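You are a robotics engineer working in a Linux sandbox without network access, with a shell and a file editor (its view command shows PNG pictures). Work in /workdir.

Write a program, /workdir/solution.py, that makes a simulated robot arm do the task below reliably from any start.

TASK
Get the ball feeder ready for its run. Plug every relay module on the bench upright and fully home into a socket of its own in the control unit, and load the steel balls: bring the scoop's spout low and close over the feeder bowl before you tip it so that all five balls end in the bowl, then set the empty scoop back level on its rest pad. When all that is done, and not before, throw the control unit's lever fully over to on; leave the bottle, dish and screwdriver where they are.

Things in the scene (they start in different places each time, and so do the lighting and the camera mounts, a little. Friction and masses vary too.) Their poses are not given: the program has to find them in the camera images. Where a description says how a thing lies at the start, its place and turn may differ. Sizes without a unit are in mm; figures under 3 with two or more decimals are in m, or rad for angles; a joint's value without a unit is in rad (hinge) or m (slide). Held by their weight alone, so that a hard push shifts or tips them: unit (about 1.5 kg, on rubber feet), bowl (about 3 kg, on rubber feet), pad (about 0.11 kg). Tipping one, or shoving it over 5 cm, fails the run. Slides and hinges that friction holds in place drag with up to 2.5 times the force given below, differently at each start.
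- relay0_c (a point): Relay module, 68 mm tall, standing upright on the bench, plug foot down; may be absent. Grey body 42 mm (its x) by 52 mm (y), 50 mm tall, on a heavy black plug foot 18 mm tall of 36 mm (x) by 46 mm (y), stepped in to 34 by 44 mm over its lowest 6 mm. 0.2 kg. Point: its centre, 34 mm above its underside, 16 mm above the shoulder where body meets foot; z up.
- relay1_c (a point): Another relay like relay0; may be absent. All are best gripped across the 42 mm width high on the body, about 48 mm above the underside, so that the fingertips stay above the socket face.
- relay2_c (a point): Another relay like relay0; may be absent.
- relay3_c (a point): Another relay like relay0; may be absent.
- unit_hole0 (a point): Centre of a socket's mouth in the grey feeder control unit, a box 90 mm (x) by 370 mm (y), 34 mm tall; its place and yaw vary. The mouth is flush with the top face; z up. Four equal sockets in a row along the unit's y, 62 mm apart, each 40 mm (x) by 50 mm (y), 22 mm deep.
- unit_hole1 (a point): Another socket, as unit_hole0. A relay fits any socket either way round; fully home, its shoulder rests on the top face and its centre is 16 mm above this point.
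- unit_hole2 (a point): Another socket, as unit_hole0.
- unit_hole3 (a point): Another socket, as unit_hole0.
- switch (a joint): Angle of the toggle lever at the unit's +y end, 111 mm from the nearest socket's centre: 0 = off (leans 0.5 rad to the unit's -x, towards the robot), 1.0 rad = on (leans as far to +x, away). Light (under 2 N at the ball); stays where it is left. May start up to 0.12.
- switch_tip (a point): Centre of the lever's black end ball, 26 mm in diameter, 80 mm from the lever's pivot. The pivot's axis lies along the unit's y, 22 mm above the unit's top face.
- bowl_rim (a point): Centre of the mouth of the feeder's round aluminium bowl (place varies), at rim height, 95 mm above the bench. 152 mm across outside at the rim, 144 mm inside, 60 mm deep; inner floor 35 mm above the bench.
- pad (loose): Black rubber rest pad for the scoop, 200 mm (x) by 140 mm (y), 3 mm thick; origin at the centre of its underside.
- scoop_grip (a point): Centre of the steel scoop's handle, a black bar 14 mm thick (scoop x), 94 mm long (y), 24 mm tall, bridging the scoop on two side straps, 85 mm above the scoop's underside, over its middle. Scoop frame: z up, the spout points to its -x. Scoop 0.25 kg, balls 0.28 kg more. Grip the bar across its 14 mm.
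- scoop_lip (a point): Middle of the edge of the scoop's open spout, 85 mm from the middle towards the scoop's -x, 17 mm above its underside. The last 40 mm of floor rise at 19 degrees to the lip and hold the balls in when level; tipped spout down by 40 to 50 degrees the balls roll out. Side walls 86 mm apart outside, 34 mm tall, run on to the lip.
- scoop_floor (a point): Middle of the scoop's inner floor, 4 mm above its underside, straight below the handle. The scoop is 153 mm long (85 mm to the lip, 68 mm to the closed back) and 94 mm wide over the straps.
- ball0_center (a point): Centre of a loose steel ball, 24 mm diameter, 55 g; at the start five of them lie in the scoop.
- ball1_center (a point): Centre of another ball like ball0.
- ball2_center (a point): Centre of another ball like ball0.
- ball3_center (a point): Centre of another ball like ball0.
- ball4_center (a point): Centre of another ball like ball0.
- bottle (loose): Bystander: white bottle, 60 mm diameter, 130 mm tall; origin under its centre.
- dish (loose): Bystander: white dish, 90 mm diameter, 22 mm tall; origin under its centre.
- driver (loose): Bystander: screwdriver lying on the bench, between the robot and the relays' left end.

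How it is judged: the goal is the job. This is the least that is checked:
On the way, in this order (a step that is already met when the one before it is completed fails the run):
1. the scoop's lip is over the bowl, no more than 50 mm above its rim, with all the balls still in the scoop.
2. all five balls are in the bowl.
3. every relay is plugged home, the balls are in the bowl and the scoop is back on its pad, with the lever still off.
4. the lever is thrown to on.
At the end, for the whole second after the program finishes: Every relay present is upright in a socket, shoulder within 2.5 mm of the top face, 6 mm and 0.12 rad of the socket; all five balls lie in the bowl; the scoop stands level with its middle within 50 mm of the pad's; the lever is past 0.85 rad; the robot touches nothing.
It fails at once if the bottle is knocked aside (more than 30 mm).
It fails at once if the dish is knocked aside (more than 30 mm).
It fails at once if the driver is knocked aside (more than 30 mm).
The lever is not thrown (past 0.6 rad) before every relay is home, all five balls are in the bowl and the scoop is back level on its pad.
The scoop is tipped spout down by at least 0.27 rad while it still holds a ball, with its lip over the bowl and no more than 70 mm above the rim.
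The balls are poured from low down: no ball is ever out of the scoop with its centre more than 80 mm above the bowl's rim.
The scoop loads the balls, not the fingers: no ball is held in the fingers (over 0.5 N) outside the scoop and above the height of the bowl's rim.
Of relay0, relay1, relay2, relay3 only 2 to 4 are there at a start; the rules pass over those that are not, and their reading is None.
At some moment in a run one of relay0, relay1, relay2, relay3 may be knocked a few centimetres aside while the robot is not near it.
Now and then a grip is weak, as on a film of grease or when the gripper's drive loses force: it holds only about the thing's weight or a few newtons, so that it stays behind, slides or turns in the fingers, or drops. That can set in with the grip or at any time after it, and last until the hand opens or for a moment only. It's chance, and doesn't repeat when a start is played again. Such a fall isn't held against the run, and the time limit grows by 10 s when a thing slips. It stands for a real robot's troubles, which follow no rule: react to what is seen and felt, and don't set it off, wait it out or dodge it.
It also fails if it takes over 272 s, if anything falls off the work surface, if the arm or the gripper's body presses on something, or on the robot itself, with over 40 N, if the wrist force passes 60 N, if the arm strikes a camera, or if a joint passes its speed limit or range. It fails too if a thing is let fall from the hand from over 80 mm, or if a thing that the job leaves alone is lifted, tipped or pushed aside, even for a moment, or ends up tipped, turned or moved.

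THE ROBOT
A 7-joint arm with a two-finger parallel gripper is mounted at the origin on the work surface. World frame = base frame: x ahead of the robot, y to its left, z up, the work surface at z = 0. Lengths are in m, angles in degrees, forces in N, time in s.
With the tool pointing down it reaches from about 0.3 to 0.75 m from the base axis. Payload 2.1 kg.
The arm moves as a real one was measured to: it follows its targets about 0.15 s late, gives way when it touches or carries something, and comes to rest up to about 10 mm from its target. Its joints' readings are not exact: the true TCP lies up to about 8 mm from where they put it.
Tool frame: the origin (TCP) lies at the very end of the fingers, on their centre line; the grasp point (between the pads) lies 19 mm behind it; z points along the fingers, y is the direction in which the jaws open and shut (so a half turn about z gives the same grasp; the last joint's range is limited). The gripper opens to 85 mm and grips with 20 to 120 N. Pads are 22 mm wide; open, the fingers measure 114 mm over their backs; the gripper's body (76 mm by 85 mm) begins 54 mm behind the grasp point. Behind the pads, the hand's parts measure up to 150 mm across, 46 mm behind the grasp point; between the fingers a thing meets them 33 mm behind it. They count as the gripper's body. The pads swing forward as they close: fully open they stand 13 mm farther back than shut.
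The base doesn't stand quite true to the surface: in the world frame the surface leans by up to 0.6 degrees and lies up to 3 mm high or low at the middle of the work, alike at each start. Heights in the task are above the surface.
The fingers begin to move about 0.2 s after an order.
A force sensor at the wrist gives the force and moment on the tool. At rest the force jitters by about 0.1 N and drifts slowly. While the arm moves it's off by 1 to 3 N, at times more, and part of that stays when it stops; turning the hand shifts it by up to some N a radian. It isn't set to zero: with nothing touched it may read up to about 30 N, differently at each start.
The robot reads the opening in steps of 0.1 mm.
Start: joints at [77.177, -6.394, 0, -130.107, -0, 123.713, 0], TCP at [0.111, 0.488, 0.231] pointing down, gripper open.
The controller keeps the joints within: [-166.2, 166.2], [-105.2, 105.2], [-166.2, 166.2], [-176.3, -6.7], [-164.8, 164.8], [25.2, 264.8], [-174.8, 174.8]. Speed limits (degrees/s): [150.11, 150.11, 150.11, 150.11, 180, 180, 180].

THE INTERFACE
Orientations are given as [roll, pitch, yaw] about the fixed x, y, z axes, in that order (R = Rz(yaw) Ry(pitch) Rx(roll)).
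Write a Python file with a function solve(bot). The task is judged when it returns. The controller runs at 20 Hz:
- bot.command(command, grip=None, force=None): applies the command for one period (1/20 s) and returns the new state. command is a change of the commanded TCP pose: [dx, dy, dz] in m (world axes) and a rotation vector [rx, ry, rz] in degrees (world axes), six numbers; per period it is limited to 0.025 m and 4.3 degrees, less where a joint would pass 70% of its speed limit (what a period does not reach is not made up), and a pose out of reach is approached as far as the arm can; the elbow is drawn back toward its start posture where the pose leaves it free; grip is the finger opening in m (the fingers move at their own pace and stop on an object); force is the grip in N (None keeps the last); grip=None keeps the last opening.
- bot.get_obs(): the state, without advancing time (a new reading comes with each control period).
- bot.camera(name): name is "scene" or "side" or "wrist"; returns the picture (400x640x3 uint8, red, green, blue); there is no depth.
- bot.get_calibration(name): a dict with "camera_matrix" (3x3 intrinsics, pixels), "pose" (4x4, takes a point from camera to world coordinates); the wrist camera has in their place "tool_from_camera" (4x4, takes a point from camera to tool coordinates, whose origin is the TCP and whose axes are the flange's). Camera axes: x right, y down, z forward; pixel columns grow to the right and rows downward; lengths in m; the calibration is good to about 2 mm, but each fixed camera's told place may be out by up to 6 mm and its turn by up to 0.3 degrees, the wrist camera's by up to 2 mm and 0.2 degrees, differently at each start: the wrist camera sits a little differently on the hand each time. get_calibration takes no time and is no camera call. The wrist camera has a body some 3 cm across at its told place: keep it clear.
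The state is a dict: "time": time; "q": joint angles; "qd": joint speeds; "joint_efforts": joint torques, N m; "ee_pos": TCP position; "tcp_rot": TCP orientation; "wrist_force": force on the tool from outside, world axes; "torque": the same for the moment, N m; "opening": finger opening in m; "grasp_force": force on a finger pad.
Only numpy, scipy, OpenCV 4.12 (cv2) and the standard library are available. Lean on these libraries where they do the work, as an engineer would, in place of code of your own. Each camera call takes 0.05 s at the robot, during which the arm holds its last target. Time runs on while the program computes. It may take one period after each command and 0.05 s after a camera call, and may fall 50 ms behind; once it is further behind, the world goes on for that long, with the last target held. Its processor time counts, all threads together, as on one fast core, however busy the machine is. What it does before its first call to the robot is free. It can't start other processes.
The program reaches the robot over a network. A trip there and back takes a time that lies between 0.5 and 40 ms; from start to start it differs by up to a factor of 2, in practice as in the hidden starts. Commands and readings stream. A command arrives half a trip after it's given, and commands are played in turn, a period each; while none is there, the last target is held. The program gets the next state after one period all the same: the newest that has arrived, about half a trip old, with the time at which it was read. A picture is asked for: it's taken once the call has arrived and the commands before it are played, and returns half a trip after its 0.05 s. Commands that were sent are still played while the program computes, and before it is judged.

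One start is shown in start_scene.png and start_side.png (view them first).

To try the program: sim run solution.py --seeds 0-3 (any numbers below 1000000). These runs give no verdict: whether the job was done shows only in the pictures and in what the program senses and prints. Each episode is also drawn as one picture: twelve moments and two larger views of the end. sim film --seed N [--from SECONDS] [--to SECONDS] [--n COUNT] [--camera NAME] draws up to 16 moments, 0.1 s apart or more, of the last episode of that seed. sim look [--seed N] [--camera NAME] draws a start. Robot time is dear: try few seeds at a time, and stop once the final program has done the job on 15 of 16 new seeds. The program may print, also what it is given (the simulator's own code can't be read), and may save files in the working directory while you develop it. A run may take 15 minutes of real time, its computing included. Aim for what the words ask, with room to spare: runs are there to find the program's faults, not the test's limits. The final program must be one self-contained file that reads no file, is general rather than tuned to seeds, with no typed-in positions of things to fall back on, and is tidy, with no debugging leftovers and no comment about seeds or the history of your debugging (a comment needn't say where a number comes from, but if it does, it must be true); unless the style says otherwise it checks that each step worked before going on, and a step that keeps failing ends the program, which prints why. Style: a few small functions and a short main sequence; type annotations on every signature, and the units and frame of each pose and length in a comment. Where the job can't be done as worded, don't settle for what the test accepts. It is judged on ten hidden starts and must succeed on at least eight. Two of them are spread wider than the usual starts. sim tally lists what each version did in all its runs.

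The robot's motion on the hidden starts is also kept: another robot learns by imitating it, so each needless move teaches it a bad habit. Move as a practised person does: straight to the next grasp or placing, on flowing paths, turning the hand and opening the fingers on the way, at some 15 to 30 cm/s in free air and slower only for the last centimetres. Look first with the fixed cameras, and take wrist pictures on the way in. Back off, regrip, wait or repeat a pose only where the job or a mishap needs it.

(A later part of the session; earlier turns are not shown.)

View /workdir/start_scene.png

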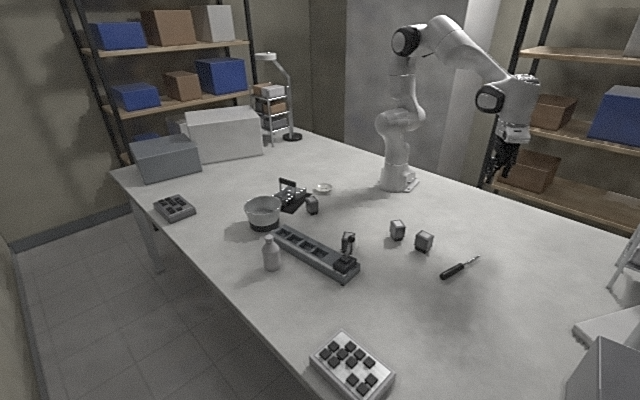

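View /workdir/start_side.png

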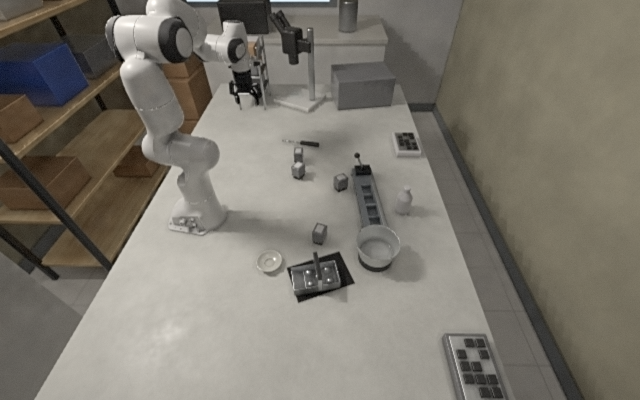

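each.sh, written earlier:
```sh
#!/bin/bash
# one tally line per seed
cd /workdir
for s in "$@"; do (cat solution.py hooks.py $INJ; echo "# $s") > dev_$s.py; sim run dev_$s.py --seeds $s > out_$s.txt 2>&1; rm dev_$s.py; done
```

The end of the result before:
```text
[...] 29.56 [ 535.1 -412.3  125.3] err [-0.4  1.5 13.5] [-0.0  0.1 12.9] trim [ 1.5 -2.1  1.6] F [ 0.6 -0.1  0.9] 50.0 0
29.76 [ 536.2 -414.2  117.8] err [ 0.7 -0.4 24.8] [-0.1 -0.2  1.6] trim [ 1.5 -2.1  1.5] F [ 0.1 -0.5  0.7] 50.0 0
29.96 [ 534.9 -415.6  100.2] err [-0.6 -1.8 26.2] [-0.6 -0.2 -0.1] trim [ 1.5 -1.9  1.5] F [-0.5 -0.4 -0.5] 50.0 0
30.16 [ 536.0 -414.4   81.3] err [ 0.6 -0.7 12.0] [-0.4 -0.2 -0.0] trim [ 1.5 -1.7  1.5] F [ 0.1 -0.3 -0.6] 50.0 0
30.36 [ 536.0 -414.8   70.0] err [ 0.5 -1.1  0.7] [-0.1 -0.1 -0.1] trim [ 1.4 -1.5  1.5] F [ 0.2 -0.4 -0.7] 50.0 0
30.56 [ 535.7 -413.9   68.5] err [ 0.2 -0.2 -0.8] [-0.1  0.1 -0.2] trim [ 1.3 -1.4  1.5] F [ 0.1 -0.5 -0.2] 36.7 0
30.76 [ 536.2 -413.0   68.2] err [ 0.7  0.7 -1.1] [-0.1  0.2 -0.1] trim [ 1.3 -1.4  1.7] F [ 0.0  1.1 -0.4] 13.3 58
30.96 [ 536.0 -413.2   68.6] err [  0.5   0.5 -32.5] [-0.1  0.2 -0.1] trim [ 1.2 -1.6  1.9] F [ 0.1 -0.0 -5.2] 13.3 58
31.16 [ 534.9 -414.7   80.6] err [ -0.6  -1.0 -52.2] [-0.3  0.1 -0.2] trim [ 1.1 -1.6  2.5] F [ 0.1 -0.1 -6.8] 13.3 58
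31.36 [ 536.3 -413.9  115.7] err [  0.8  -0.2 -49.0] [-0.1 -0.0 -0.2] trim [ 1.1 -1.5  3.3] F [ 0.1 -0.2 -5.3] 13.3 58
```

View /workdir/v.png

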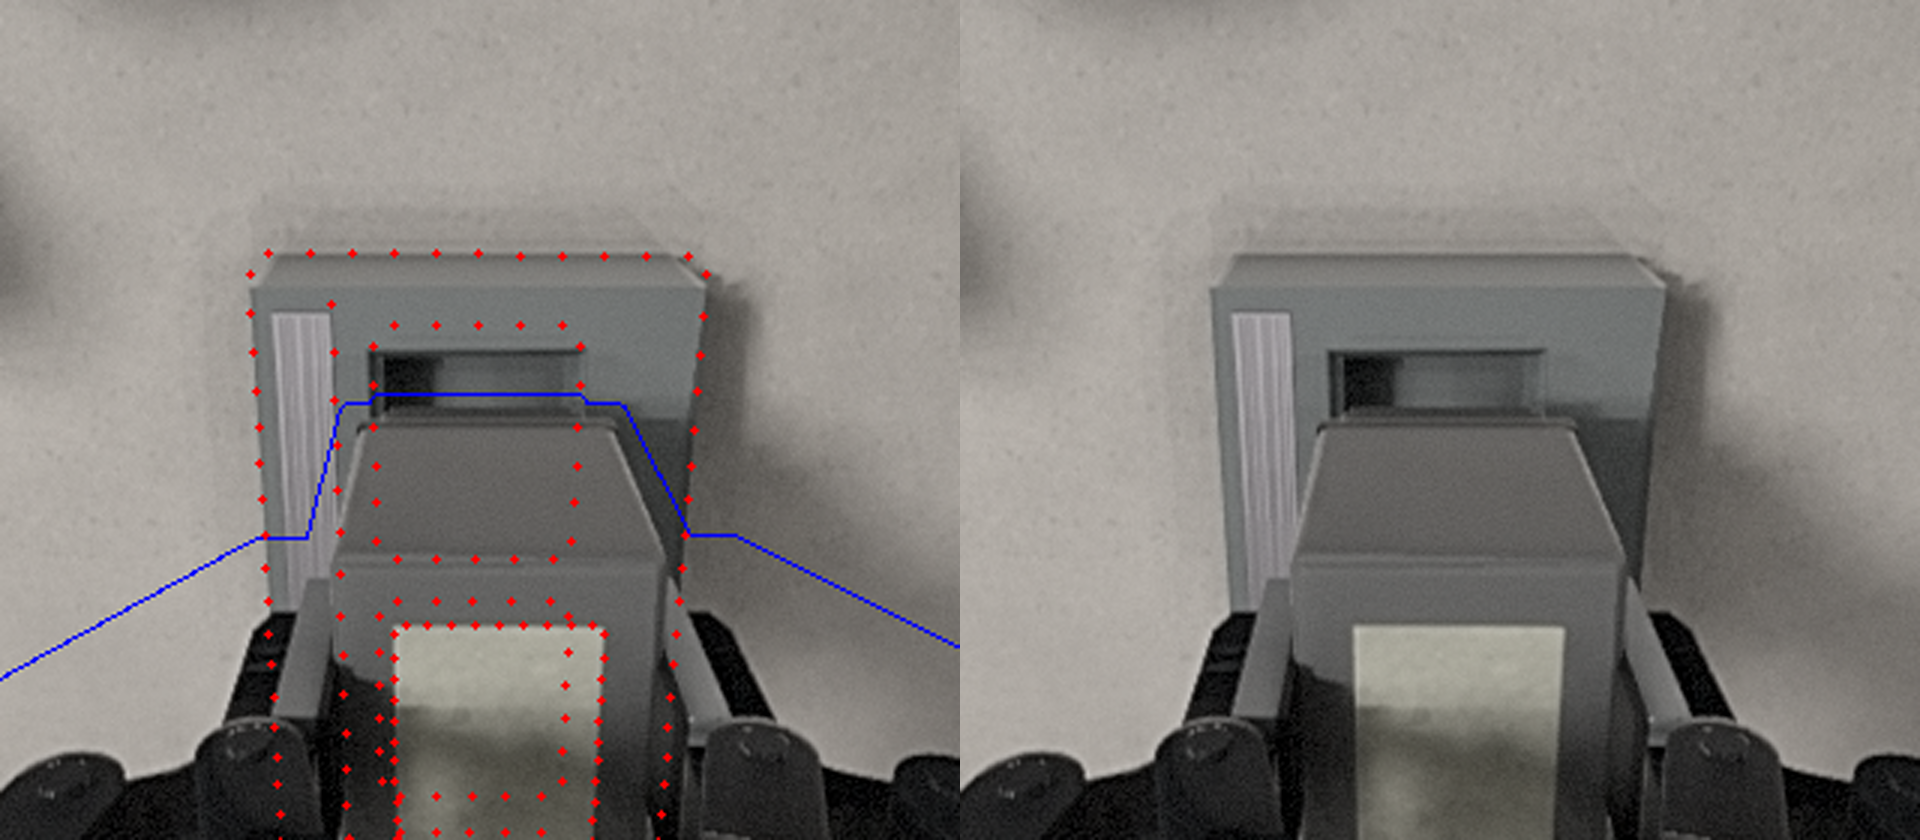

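```bash
cd /workdir && cat > t24.py <<'E'
from show import *
import glob,re
from solution import *
np.set_printoptions(precision=1,suppress=True,linewidth=220)
for f in sorted(glob.glob('data/r_2[2-9]*.pkl')):
    L=load(f); U=[x for x in L['fits'] if len(x[1])==len(UNIT)]
    if len(U)>=4 and len({round(float(L['views'][u[0]]['tool'][1,3])/.03) for u in U[:4]})==4:
        n=U[3][0]; V=view(L['views'][n]); prior=U[2][3]
        for nm,M,reach in [('old',UNIT,.008)]+[('z%d'%z,np.vstack([UNIT,line((-45,-185),(45,-185),z,-1,8)]),r) for z,r in ((0,.008),(2,.008),(4,.008),(2,.004))]:
            o=[]
            for d in (-.003,0,.003):
                X,s=locate(V,M,prior@pose((0,d,0)),reach,.02); o.append(np.r_[(apply(X,(0,-.145,0))-apply(prior,(0,-.145,0)))*1e3,s*100])
            print(f[-12:-4],nm,reach,*o)
E
python t24.py; cat > t25.py <<'E'
from show import *
import glob,time
from solution import *
np.set_printoptions(precision=1,suppress=True,linewidth=220)
O={}
for f in sorted(glob.glob('data/r_2[2-9]*.pkl')):
    L=load(f); F=[x for x in L['fits'] if len(x[1])==len(SCOOP) and x[1][:,4].any()]
    for a in L.get('notes',[]):
        if 'w52' in a and 'standing' in a:
            R=[x for x in L['fits'] if len(x[1])==len(RELAY)][0][3]; U=[x for x in L['fits'] if len(x[1])==len(UNIT)]
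            if U: print(f,'knob in relay frame',apply(np.linalg.inv(R),apply(U[-1][3],(-.038,.152,.126)))*1e3,'coarse',apply(np.linalg.inv(R),apply(U[0][2],(-.038,.152,.126)))*1e3)
    if not F: continue
    V=[view(v) for v in L['views'][:2]]; X=F[0][3]
    pad=find_fixture(V,[PAD]*2,np.radians(np.arange(-90,90,6)),'')
    for nm,M in (('signed',SCOOP_ON_PAD),('any',SCOOP)):
        g=Grid.about(pad[:2,3],.036,.003); yaws=yaw_of(pad)+np.radians(np.arange(-27,28,3)); t=time.process_time()
        l,xy,s=g.best(both([edge_scores(v,M,g,yaws,.003) for v in V]))
        O.setdefault(nm,[]).append(np.r_[(xy-X[:2,3])*1e3,np.degrees(yaws[l]-yaw_of(X)),np.degrees(yaw_of(pad)-yaw_of(X))])
for k,o in O.items(): print(k,time.process_time()-t); print(np.array(o).T)
E
python t25.py
```

```text
22192781 old 0.008 [ 0.7  0.8 -0.5 75. ] [ 0.4  9.8 -0.5 88.6] [ 0.4  9.9 -0.4 88.6]
22192781 z0 0.008 [ 0.7  0.2 -0.6 68.6] [ 0.4  9.4 -0.2 89.1] [ 0.4  9.5 -0.4 89.1]
22192781 z2 0.008 [ 0.7  0.1 -0.6 68.6] [ 0.5  9.2 -0.1 84.8] [ 0.4  9.3 -0.4 91.3]
22192781 z4 0.008 [ 0.7 -0.3 -0.5 52.9] [ 0.5  8.9 -0.2 73.9] [ 0.4  9.1 -0.3 87. ]
22192781 z2 0.004 [ 0.7 -0.3 -0.5 54.9] [ 0.6 -1.4 -0.3 61.5] [ 0.7 -0.2 -0.5 56.9]
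22197826 old 0.008 [ 0.6 -4.7  0.9 54.8] [ 0.8 -3.2  0.2 61. ] [ 1.3  9.8  0.5 87.9]
22197826 z0 0.008 [ 1.  -1.8  0.2 57.7] [ 1.3  9.6  0.6 93.2] [ 1.3  9.6  0.5 90.9]
22197826 z2 0.008 [ 1.  -2.   0.1 55.8] [ 1.4  9.4  0.5 93.2] [ 1.4  9.4  0.6 93.2]
22197826 z4 0.008 [ 0.9 -2.1  0.2 55.8] [ 1.4  9.1  0.5 91.1] [ 1.4  9.2  0.5 91.1]
22197826 z2 0.004 [ 1.  -2.   0.1 55.8] [ 0.9 -1.4  0.  63.5] [ 0.9 -1.2 -0.1 66. ]
22908148 old 0.008 [ 0.7 -0.4 -0.8 91.2] [ 0.7 -0.4 -0.7 91.2] [ 0.7 -0.4 -0.8 91.2]
22908148 z0 0.008 [  0.7  -0.6  -0.7 100. ] [  0.7  -0.6  -0.8 100. ] [  0.7  -0.7  -0.7 100. ]
22908148 z2 0.008 [  0.7  -0.9  -0.7 100. ] [  0.7  -0.9  -0.7 100. ] [  0.7  -0.9  -0.7 100. ]
22908148 z4 0.008 [  0.7  -1.2  -0.5 100. ] [  0.7  -1.2  -0.6 100. ] [  0.7  -1.2  -0.6 100. ]
22908148 z2 0.004 [  0.7  -0.9  -0.7 100. ] [  0.7  -0.9  -0.7 100. ] [  0.7  -0.9  -0.7 100. ]
22908290 old 0.008 [  0.8  -0.5  -0.4 100. ] [ 0.8 -0.4 -0.4 97.1] [  0.7  -0.6  -0.4 100. ]
22908290 z0 0.008 [  0.7  -0.8  -0.4 100. ] [  0.7  -0.8  -0.3 100. ] [  0.7  -0.8  -0.3 100. ]
22908290 z2 0.008 [ 0.6 -1.2 -0.1 97.8] [ 0.6 -1.2 -0.1 97.8] [ 0.6 -1.2 -0.1 97.8]
22908290 z4 0.008 [ 0.5 -1.4  0.1 97.8] [ 0.5 -1.5  0.1 97.8] [ 0.5 -1.5  0.1 95.6]
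22908290 z2 0.004 [ 0.6 -1.2 -0.1 97.8] [ 0.6 -1.2 -0.1 97.8] [ 0.6 -1.2 -0.  97.8]
23089714 old 0.008 [ 0.6 -0.7 -0.4 92.5] [ 0.6 -0.7 -0.3 92.5] [ 0.6 -0.7 -0.3 92.5]
23089714 z0 0.008 [  1.1 -10.5  -0.3  73.2] [ 0.7 -4.   0.5 73.6] [ 0.8 -4.8  0.2 81.5]
23089714 z2 0.008 [  1.1 -10.5  -0.4  69.6] [ 0.8 -5.2  0.  80. ] [ 0.8 -5.1  0.  83.3]
23089714 z4 0.008 [  1.1 -10.6  -0.3  67.9] [ 0.8 -5.4 -0.  81.8] [ 0.8 -5.2  0.  77.8]
23089714 z2 0.004 [ 0.8 -4.9  0.2 81.5] [ 0.7 -4.2  0.4 77.8] [ 0.6 -0.9 -0.3 74.5]
23895581 old 0.008 [ 0.7 -1.  -0.5 97.1] [ 0.7 -1.  -0.6 97.1] [ 0.7 -1.  -0.6 97.1]
23895581 z0 0.008 [ 0.6 -1.3 -0.6 97.8] [ 0.5 -1.3 -0.6 97.8] [ 0.5 -1.3 -0.5 97.8]
23895581 z2 0.008 [ 0.5 -1.5 -0.4 97.8] [ 0.5 -1.6 -0.4 97.8] [ 0.5 -1.6 -0.4 97.8]
23895581 z4 0.008 [ 0.5 -1.7 -0.4 95.7] [ 0.5 -1.8 -0.4 95.7] [ 0.5 -1.8 -0.4 95.7]
23895581 z2 0.004 [ 0.5 -1.6 -0.4 97.8] [ 0.5 -1.6 -0.4 97.8] [ 0.5 -1.6 -0.4 97.8]
28220067 old 0.008 [ 0.5 -2.2 -0.1 60. ] [ 0.4 -0.7 -0.4 76.5] [ 0.5 -2.2 -0.1 60. ]
28220067 z0 0.008 [ 0.5 -0.5 -0.6 88.9] [ 0.5 -0.5 -0.7 88.9] [ 0.4 -0.6 -0.6 82.2]
28220067 z2 0.008 [ 0.5 -0.8 -0.7 82.2] [ 0.7 -6.5 -0.2 62. ] [ 0.5 -0.8 -0.7 82.2]
28220067 z4 0.008 [ 0.5 -1.1 -0.5 77.8] [ 0.7 -6.5 -0.2 60. ] [ 0.5 -1.1 -0.5 77.8]
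28220067 z2 0.004 [ 0.4 -0.9 -0.4 75.6] [ 0.5 -0.8 -0.6 84.4] [ 0.5 -0.7 -0.5 88.9]
29277216 old 0.008 [ 0.9 -6.7  0.2 71.1] [ 0.9 -6.7  0.1 71.1] [ 0.9 -5.   1.  65.7]
29277216 z0 0.008 [ 0.6 -0.6  0.  90.9] [ 0.6 -0.6  0.1 91.1] [ 0.5 -0.6  0.1 90.9]
29277216 z2 0.008 [ 0.6 -0.9  0.4 91.1] [ 0.6 -0.9  0.4 93.3] [ 0.6 -1.   0.5 93.3]
29277216 z4 0.008 [ 0.6 -1.4  0.8 84.8] [ 0.6 -1.3  0.8 84.4] [ 0.6 -1.4  0.8 84.8]
29277216 z2 0.004 [ 0.6 -0.9  0.4 91.1] [ 0.6 -0.9  0.4 93.3] [ 0.6 -0.9  0.4 93.3]
data/r_22469249.pkl knob in relay frame [ 197.4 -113.4  126.5] coarse [ 192.4 -106.5  125. ]
data/r_22469249.pkl knob in relay frame [ 197.4 -113.4  126.5] coarse [ 192.4 -106.5  125. ]
data/r_22469249.pkl knob in relay frame [ 197.4 -113.4  126.5] coarse [ 192.4 -106.5  125. ]
data/r_24081943.pkl knob in relay frame [ 78.  -16.8 126.3] coarse [ 80.2 -17.  123.1]
data/r_24337298.pkl knob in relay frame [ 64.3 -11.  126. ] coarse [ 61.2 -12.5 123.1]
data/r_28402800.pkl knob in relay frame [ 75.5  25.6 123.6] coarse [ 73.5  26.1 120.2]
data/r_29437692.pkl knob in relay frame [ 89.1  43.  126.4] coarse [ 89.4  44.8 124.7]
signed 0.024902857000000722
[[ -3.1   6.    1.   -2.8  -2.5  -2.4   1.9  -5.   -0.5  -4.6  -2.3  -3.1   2.8  -1.3  -6.4  -6.   -1.6   0.9  -7.8  -4.6  -1.9  -2.2  -3.6  -0.1  -6.8  -4.6  -2.7  -2.1   0.1  -6.5]
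 [ 16.4   7.4   4.   11.1   0.4   6.7   4.    7.2  -2.8  22.7   5.5  10.1  -0.5   1.5   2.6   2.6   4.7   2.5  -4.2  -1.4   6.    5.8   3.6   2.7   3.9   8.5   3.   11.6   1.5  12.7]
 [  0.7   0.3   1.7   2.9  -0.9   1.1  -0.3   2.5   1.1  -1.7  -1.4   0.7   1.   -0.1  -0.3  -4.1  -2.4   0.6   4.1  -1.5   2.2   1.4  -1.2   0.3   1.4   2.4  -1.1   0.9   1.    2. ]
 [  6.7  -2.7 -13.3  -9.1   2.1   4.1  -6.3   2.5 -13.9  13.3 -10.4  15.7 -11.   -0.1  -3.3 -10.1  -2.4   9.6   4.1  -4.5   5.2   7.4  10.8  -8.7  13.4   5.4   1.9 -11.1 -14.  -16. ]]
any 0.025776630999999384
[[ -6.1   6.   -2.    0.2  -2.5  -2.4   1.9 -11.   -0.5  -4.6  -5.3  -0.1  -0.2  -1.3  -9.4  -6.   -1.6   0.9  -7.8  -4.6  -1.9  -5.2  -3.6  -0.1  -6.8  -4.6  -2.7  -2.1   0.1  -3.5]
 [  1.4   4.4   1.    5.1  -2.6   6.7   4.    7.2  -2.8   1.7   8.5  10.1  -0.5   4.5   2.6   5.6   1.7   2.5   1.8  -1.4   0.    8.8   3.6   2.7   3.9   8.5   3.   11.6   4.5   6.7]
 [  0.7   0.3  -1.3   2.9  -0.9   1.1  -0.3  -0.5   1.1   1.3   1.6   0.7   1.   -0.1  -0.3  -4.1   0.6   0.6   7.1  -1.5  -0.8   4.4  -1.2   0.3   1.4   2.4   1.9   0.9  -2.   -1. ]
 [  6.7  -2.7 -13.3  -9.1   2.1   4.1  -6.3   2.5 -13.9  13.3 -10.4  15.7 -11.   -0.1  -3.3 -10.1  -2.4   9.6   4.1  -4.5   5.2   7.4  10.8  -8.7  13.4   5.4   1.9 -11.1 -14.  -16. ]]
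```

```bash
cd /workdir && python - <<'E'
exec(open('ed.py').read())
between("        unit, share = locate(view, UNIT, scene.unit","        home = place_hand(scene.seat(y) @","        sight_unit(view, scene, y)\n")
rep('''def insert(robot''','''def sight_unit(view: View, scene: Scene, y: float) -> None:
    """Update the unit's pose from a wrist picture taken above the socket at this y of the unit."""
    unit, share = locate(view, UNIT, scene.unit, *((0.008, 0.02) if scene.filled else (0.025, 0.1)))
    # Little shows of the unit at its last socket, so a jump from a pose already proven takes a very good fit.
    jump = bool(scene.filled) and distance(unit @ pose((0, y, 0)), scene.seat(y)) > 0.0025
    if share > (0.85 if jump else 0.5):
        scene.unit = unit
        scene.lever = unit if y == SOCKET_Y[0] else scene.lever


def insert(robot''')
rep('''             ((x < 0.040) & (y < 0.075), 0.070),  # body
''','''             ((x < 0.020) & (y < 0.075) | (x < 0.043) & (y < 0.043), 0.070),  # outer links, body
''')
rep('''def bowl_from_afar(''','''def find_scoop(views: Sequence[View], pad: Array) -> Array:
    """Pose of the scoop on its pad, from the fixed cameras."""
    grid, yaws = Grid.about(pad[:2, 3], 0.036, 0.003), yaw_of(pad) + np.radians(np.arange(-30, 31, 3))
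    layer, xy, _ = grid.best(both([edge_scores(view, SCOOP_ON_PAD, grid, yaws, PAD_TOP) for view in views]))
    return pose((*xy, PAD_TOP), yaws[layer])


def bowl_from_afar(''')
rep("pad @ pose((0, 0, PAD_TOP)), views[0]","find_scoop(views, pad), views[0]")
rep("grip_hand(scene.scoop, SCOOP_TCP_Z, np.pi / 2)","grip_hand(scene.scoop, SCOOP_TCP_Z, robot.aim[5])")
rep('''    # Pouring nearly square to the arm keeps the wrist within reach and range.
    heading = bearing(scene.bowl) - np.sign(held[1, 0]) * 1.45
''','''    # Pouring nearly square to the arm, from the side that suits the grip, keeps the wrist within reach and range.
    heading = bearing(scene.bowl) + (-1.45 if held[1, 0] > 0 else 1.8)
''')
save()
E
awk 'length>120' solution.py; ./each.sh 75 77; grep -hv "locate_held\|seated\|LABEL" out_75.txt out_77.txt; sim tally | tail -3
```

```text
seed 75: ran (49.82 s, 0.99 s of it while the program computed)
  peaks (forces smoothed over 0.04 s; joint_speed as a share of its limit): {'wrist_N': 10.02, 'joint_speed': 0.48}
  printed:
    0.10 find_relays 4
    2.58 locate RELAY [388.  375.6   2.8] y43.9 t0.0 s0.97 d[4. 3. 3.]
    2.58 standing_grasp h34 w42 o62
    6.38 locate UNIT [561.  240.4   2.8] y3.1 t0.2 s0.84 d[6. 0. 3.]
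    7.83 press True [0.7 1.  5. ]
    9.58 locate RELAY [425.4 121.3   2.5] y-0.3 t0.0 s0.84 d[ 6. -2.  2.]
    9.58 standing_grasp h34 w42 o62
    12.68 locate UNIT [562.2 239.9   2.1] y2.9 t0.2 s0.76 d[ 1. -1. -1.]
    14.13 press True [0.8 0.2 5.4]
    15.93 locate RELAY [472.3  19.2   3.7] y10.4 t0.0 s0.97 d[ 5. -5.  4.]
    15.93 standing_grasp h34 w42 o62
    19.03 locate UNIT [563.  239.9   1.1] y3.1 t0.1 s0.83 d[ 1. -0. -1.]
    20.43 press True [0.6 0.9 6.8]
    22.34 locate RELAY [ 532.8 -106.5    3.5] y29.7 t0.0 s0.93 d[ 5. -2.  4.]
    22.34 standing_grasp h34 w42 o62
    25.64 locate UNIT [564.  232.9   2. ] y3.0 t0.0 s0.71 d[ 1. -7.  1.]
    27.09 press True [1.  0.9 6.6]
    28.59 locate BOWL [690.3 -94.6   1.7] y0.0 t0.0 s0.57 d[5. 0. 1.]
    29.84 locate SCOOP_ON_PAD [ 512.  -315.3    5.3] y34.2 t0.6 s0.90 d[-2. -2.  2.]
    29.84 locate PAD [ 522.4 -301.    -1.9] y17.3 t0.3 s0.88 d[ 2. -6. -3.]
    40.84 press True [ 1.5  1.1 12.4]
    41.25 locate SCOOP_ON_PAD [ 524.  -299.2    5.7] y17.3 t0.8 s0.96 d[-0.  1. -1.]
    43.05 count_balls 5
    47.50 press True [-3.8 -0.4  2.2]
    saved data/r_29671501.pkl
seed 75 drawn, picture: /workdir/pics/film_125_75.png
1 run
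seed 77: ran (38.62 s, 1.25 s of it while the program computed)
  peaks (forces smoothed over 0.04 s; joint_speed as a share of its limit): {'wrist_N': 8.99, 'joint_speed': 0.39}
  printed:
    0.10 find_relays 2
    3.30 locate RELAY [426.9 226.2   1.2] y1.1 t0.0 s0.97 d[14. -2.  1.]
    3.30 standing_grasp h34 w42 o62
    6.81 locate UNIT [546.5 118.2   1.4] y-1.8 t0.1 s0.97 d[11. -7.  1.]
    8.31 press True [1.  0.7 5.7]
    10.51 locate RELAY [434.8 -50.    3.2] y80.7 t0.0 s0.98 d[11. -7.  3.]
    10.51 standing_grasp h34 w42 o62
    14.31 locate UNIT [547.8 117.2   2. ] y-2.0 t0.2 s0.98 d[ 1. -1.  1.]
    15.76 press True [0.8 0.8 5.5]
    17.86 locate BOWL [ 519.  -191.5    4. ] y0.2 t0.2 s0.53 d[ 9. -7.  2.]
    18.76 locate SCOOP_ON_PAD [ 535.3 -415.     7.4] y39.8 t0.4 s0.85 d[  6. -14.   4.]
    18.76 locate PAD [ 543.9 -408.9    0.2] y23.2 t0.1 s0.85 d[  9. -14.  -2.]
    29.76 press True [ 0.9  0.3 11.9]
    30.17 locate SCOOP_ON_PAD [ 544.1 -409.6    7.3] y23.0 t0.3 s0.79 d[-1. -0. -1.]
    31.72 count_balls 5
    36.37 press True [-3.6  0.   1.9]
    saved data/r_29799246.pkl
seed 77 drawn, picture: /workdir/pics/film_126_77.png
1 run
version 38, dev_75.py: 1 runs, on seeds 75; peak wrist force 10 N, highest fall 46 mm, largest shift of a thing to be left alone 0 mm
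version 39, dev_77.py: 1 runs, on seeds 77; peak wrist force 9 N, highest fall 41 mm, largest shift of a thing to be left alone 0 mm
The program as it stands hasn't run.
```

```bash
cd /workdir && python - <<'E'
exec(open('ed.py').read())
rep('''        put_down(robot, rest, 0.014)
''','''        limits = bearing(scene.pad) + np.array([-WRIST_RANGE, WRIST_RANGE])
        rest[5] = np.clip(grasp[5] + wrap(rest[5] - grasp[5]), *limits)  # square to the pad, as the wrist allows
        put_down(robot, rest, 0.014)
''')
save()
E
awk 'length>120' solution.py; sim run solution.py --seeds 80-87 | grep -v drawn; sim tally | tail -1
cat > ends.py <<'E'
import cv2,glob,sys,os,numpy as np
T=[]
for s in range(int(sys.argv[1]),int(sys.argv[2])+1):
    im=cv2.imread(max(glob.glob(f'pics/film_*_{s}.png'),key=os.path.getmtime))
    b=cv2.resize(im[780:1110,760:1060],(500,550),interpolation=cv2.INTER_CUBIC); cv2.putText(b,str(s),(10,540),0,1,(0,255,255),2); T.append(b)
cv2.imwrite(sys.argv[3],np.vstack([np.hstack(T[i:i+4]) for i in range(0,len(T),4)]))
E
python ends.py 80 87 a.png
```

View /workdir/a.png

```text
seed 80: ran (37.69 s, 0.57 s of it while the program computed)
  peaks (forces smoothed over 0.04 s; joint_speed as a share of its limit): {'wrist_N': 10.79, 'joint_speed': 0.46}
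seed 81: ran (42.42 s, 0.8 s of it while the program computed)
  peaks (forces smoothed over 0.04 s; joint_speed as a share of its limit): {'wrist_N': 13.5, 'joint_speed': 0.5}
seed 82: ran (43.95 s, 0.53 s of it while the program computed)
  peaks (forces smoothed over 0.04 s; joint_speed as a share of its limit): {'wrist_N': 12.19, 'joint_speed': 0.5}
  printed:
    plug_relay: setting a relay aside for a better grip
seed 83: ran (36.23 s, 0.57 s of it while the program computed)
  peaks (forces smoothed over 0.04 s; joint_speed as a share of its limit): {'wrist_N': 12.55, 'joint_speed': 0.54}
seed 84: ran (37.78 s, 1.02 s of it while the program computed)
  peaks (forces smoothed over 0.04 s; joint_speed as a share of its limit): {'wrist_N': 12.43, 'joint_speed': 0.47}
seed 85: ran (35.88 s, 0.42 s of it while the program computed)
  peaks (forces smoothed over 0.04 s; joint_speed as a share of its limit): {'wrist_N': 11.09, 'joint_speed': 0.45}
seed 86: ran (54.5 s, 0.78 s of it while the program computed)
  peaks (forces smoothed over 0.04 s; joint_speed as a share of its limit): {'wrist_N': 8.34, 'joint_speed': 0.49}
seed 87: ran (54.37 s, 0.55 s of it while the program computed)
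  peaks (forces smoothed over 0.04 s; joint_speed as a share of its limit): {'wrist_N': 12.73, 'joint_speed': 0.51}
  printed:
    load_balls: the fingers lost their hold
8 run
version 40, solution.py as it stands: 8 runs, on seeds 80-87; peak wrist force 14 N, highest fall 77 mm, largest shift of a thing to be left alone 0 mm
```

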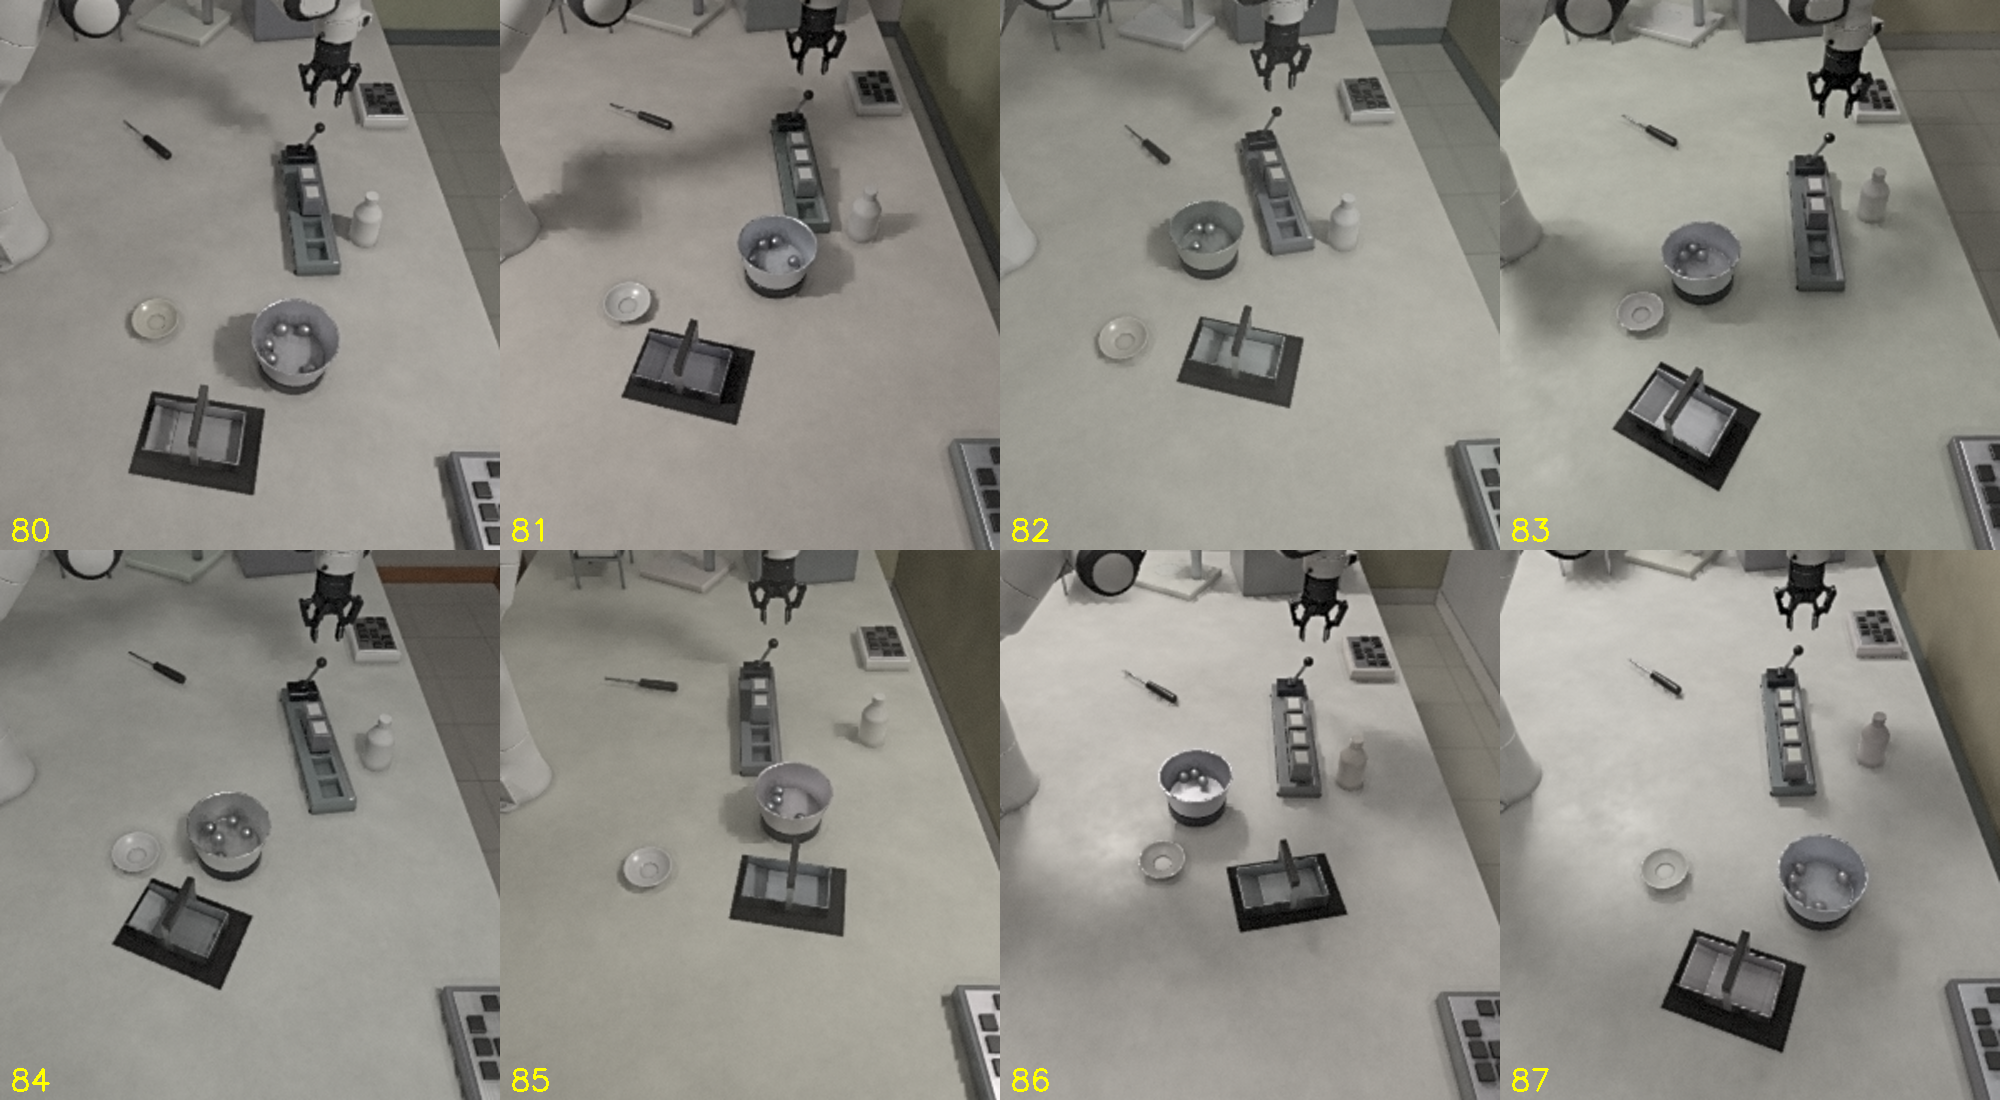

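```bash
cd /workdir && sim run solution.py --seeds 88-95 | grep -v drawn; sim tally | tail -1; python ends.py 88 95 a.png
```

View /workdir/a.png

```text
seed 88: ran (47.2 s, 0.63 s of it while the program computed)
  peaks (forces smoothed over 0.04 s; joint_speed as a share of its limit): {'wrist_N': 11.85, 'joint_speed': 0.52}
  printed:
    plug_relay: the fingers lost their hold
seed 89: ran (84.91 s, 0.46 s of it while the program computed)
  peaks (forces smoothed over 0.04 s; joint_speed as a share of its limit): {'wrist_N': 9.91, 'joint_speed': 0.51}
  printed:
    plug_relay: the relay is not home
    plug_relay: setting a relay aside for a better grip
    plug_relay: the relay is not home
    plug_relay: the relay is not home
    plug_relay: the relay is not home
    plug_relay: the fingers got no firm hold
seed 90: ran (36.98 s, 0.52 s of it while the program computed)
  peaks (forces smoothed over 0.04 s; joint_speed as a share of its limit): {'wrist_N': 8.63, 'joint_speed': 0.46}
seed 91: ran (49.77 s, 1.09 s of it while the program computed)
  peaks (forces smoothed over 0.04 s; joint_speed as a share of its limit): {'wrist_N': 7.45, 'joint_speed': 0.48}
  printed:
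    load_balls: the fingers lost their hold
seed 92: ran (36.34 s, 0.57 s of it while the program computed)
  peaks (forces smoothed over 0.04 s; joint_speed as a share of its limit): {'wrist_N': 13.19, 'joint_speed': 0.46}
seed 93: ran (38.17 s, 0.6 s of it while the program computed)
  peaks (forces smoothed over 0.04 s; joint_speed as a share of its limit): {'wrist_N': 12.68, 'joint_speed': 0.6}
seed 94: ran (38.18 s, 1.02 s of it while the program computed)
  peaks (forces smoothed over 0.04 s; joint_speed as a share of its limit): {'wrist_N': 11.36, 'joint_speed': 0.48}
seed 95: ran (37.46 s, 0.39 s of it while the program computed)
  peaks (forces smoothed over 0.04 s; joint_speed as a share of its limit): {'wrist_N': 11.87, 'joint_speed': 0.45}
8 run
version 40, solution.py as it stands: 16 runs, on seeds 80-95; peak wrist force 14 N, highest fall 77 mm, largest shift of a thing to be left alone 0 mm
```

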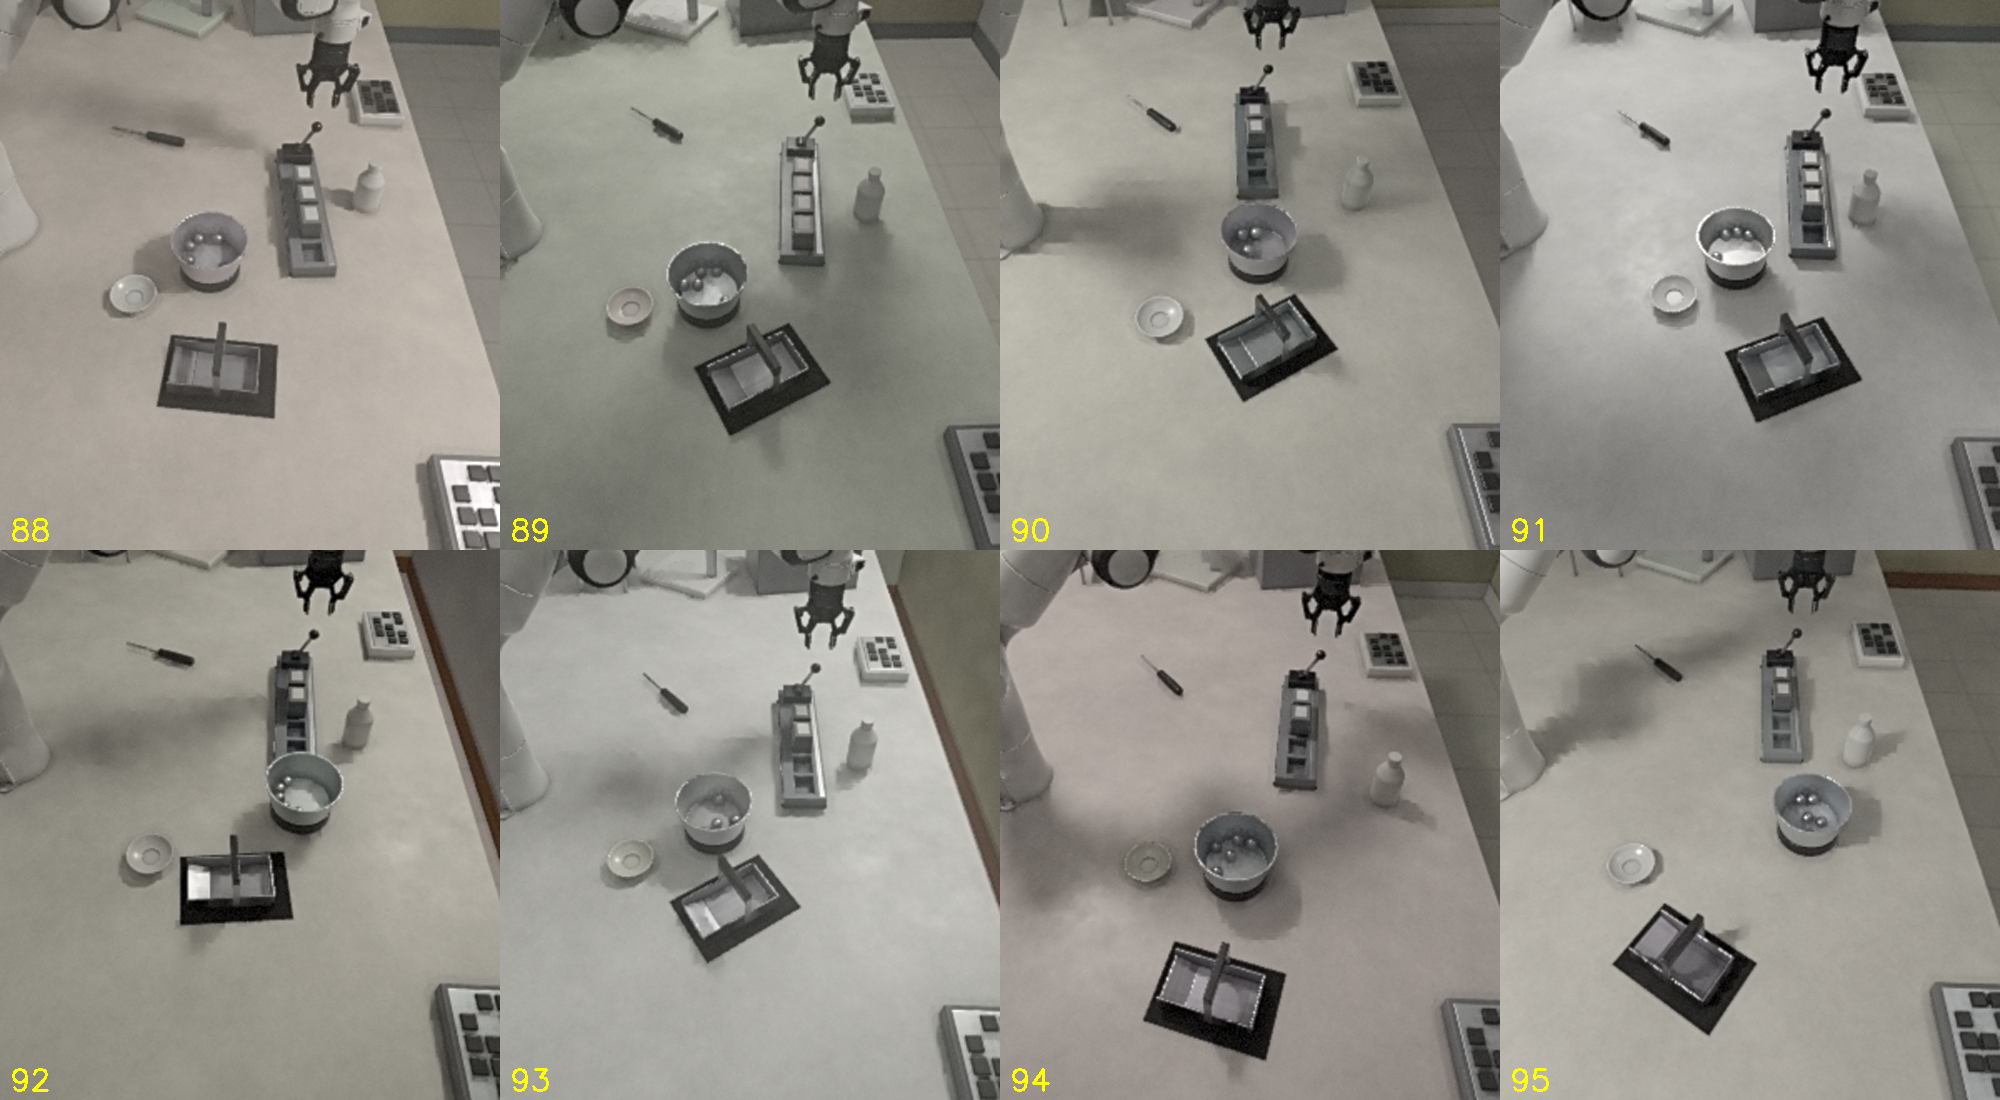

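```bash
cd /workdir && sim film --seed 89 --from 6 --to 36 --n 16 --camera wrist; cp pics/$(ls -t pics | head -1) a.png; sim film --seed 89 --from 37 --to 65 --n 16 --camera wrist; cp pics/$(ls -t pics | head -1) b.png; python -c "
import cv2,numpy as np,glob
r=cv2.imread; e=r(glob.glob('pics/film_*_89.png')[0])
c=np.hstack([cv2.resize(e[675:,:600],(1200,900)),cv2.resize(e[830:965,870:1050],(1200,900),interpolation=cv2.INTER_CUBIC)])
cv2.imwrite('v.png',np.vstack([np.hstack([r('a.png'),r('b.png')]),c]))"
```

View /workdir/v.png

```text
picture: /workdir/pics/part_12_89.png
picture: /workdir/pics/part_13_89.png
```

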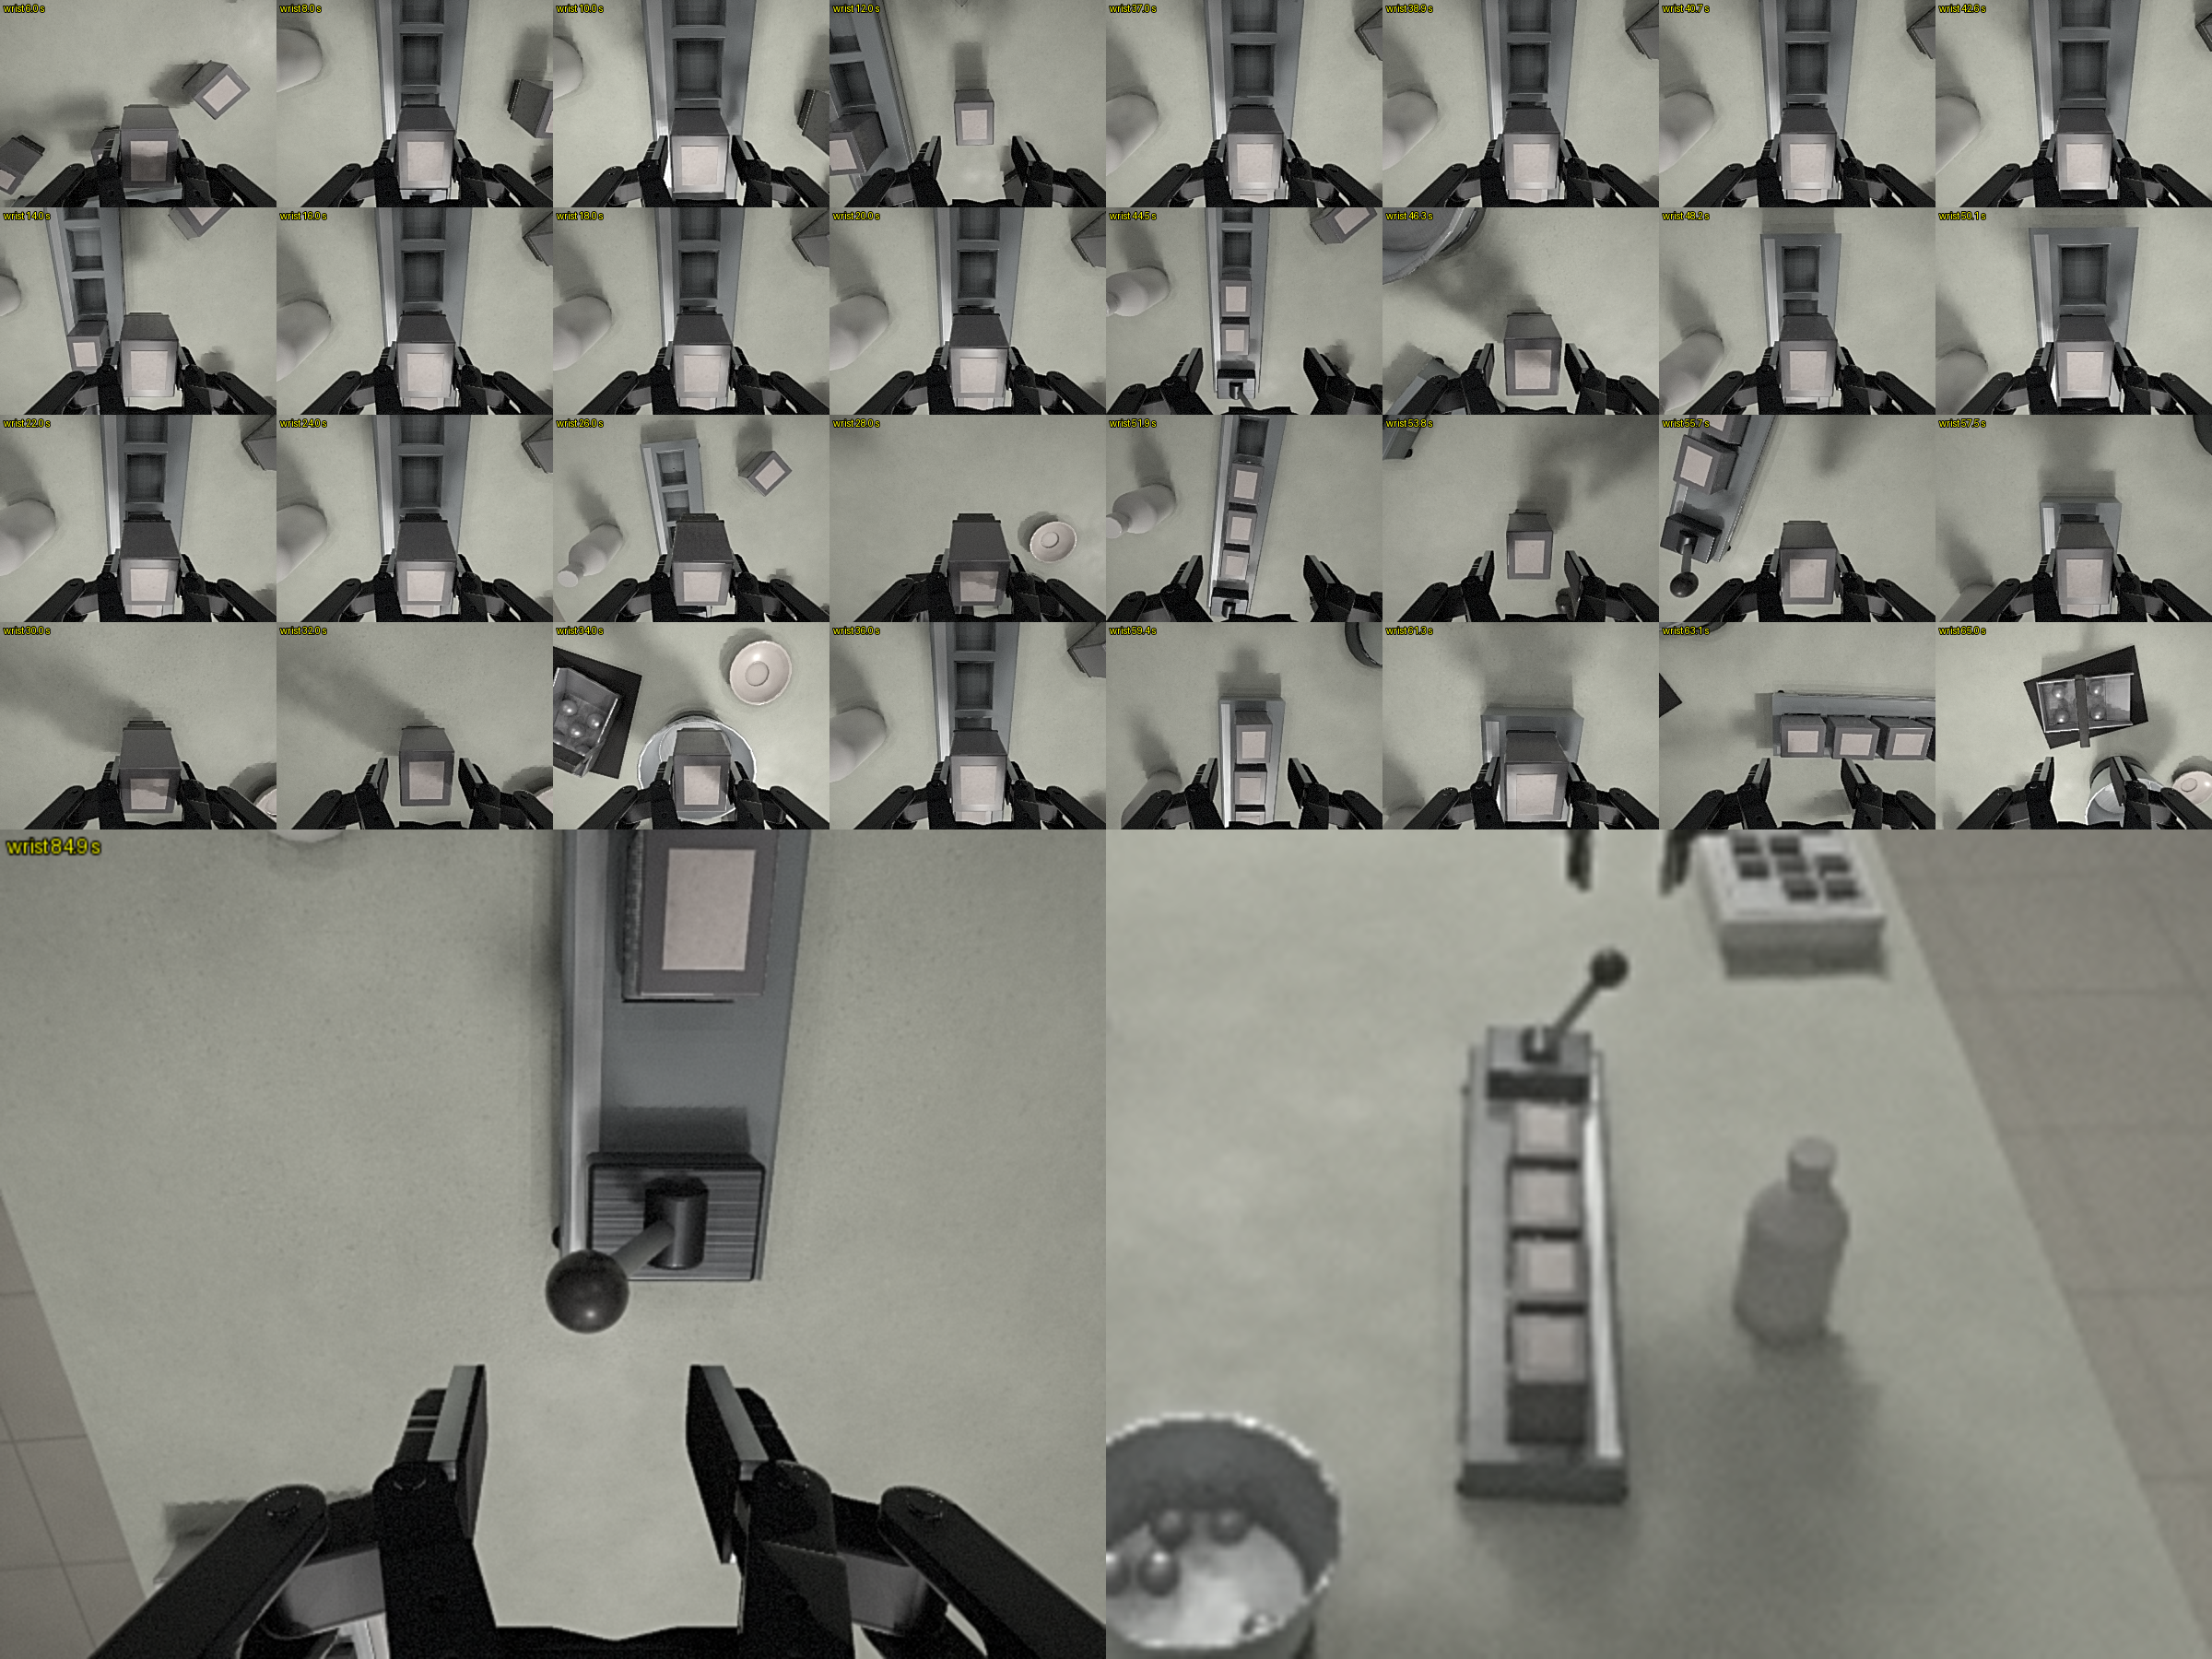

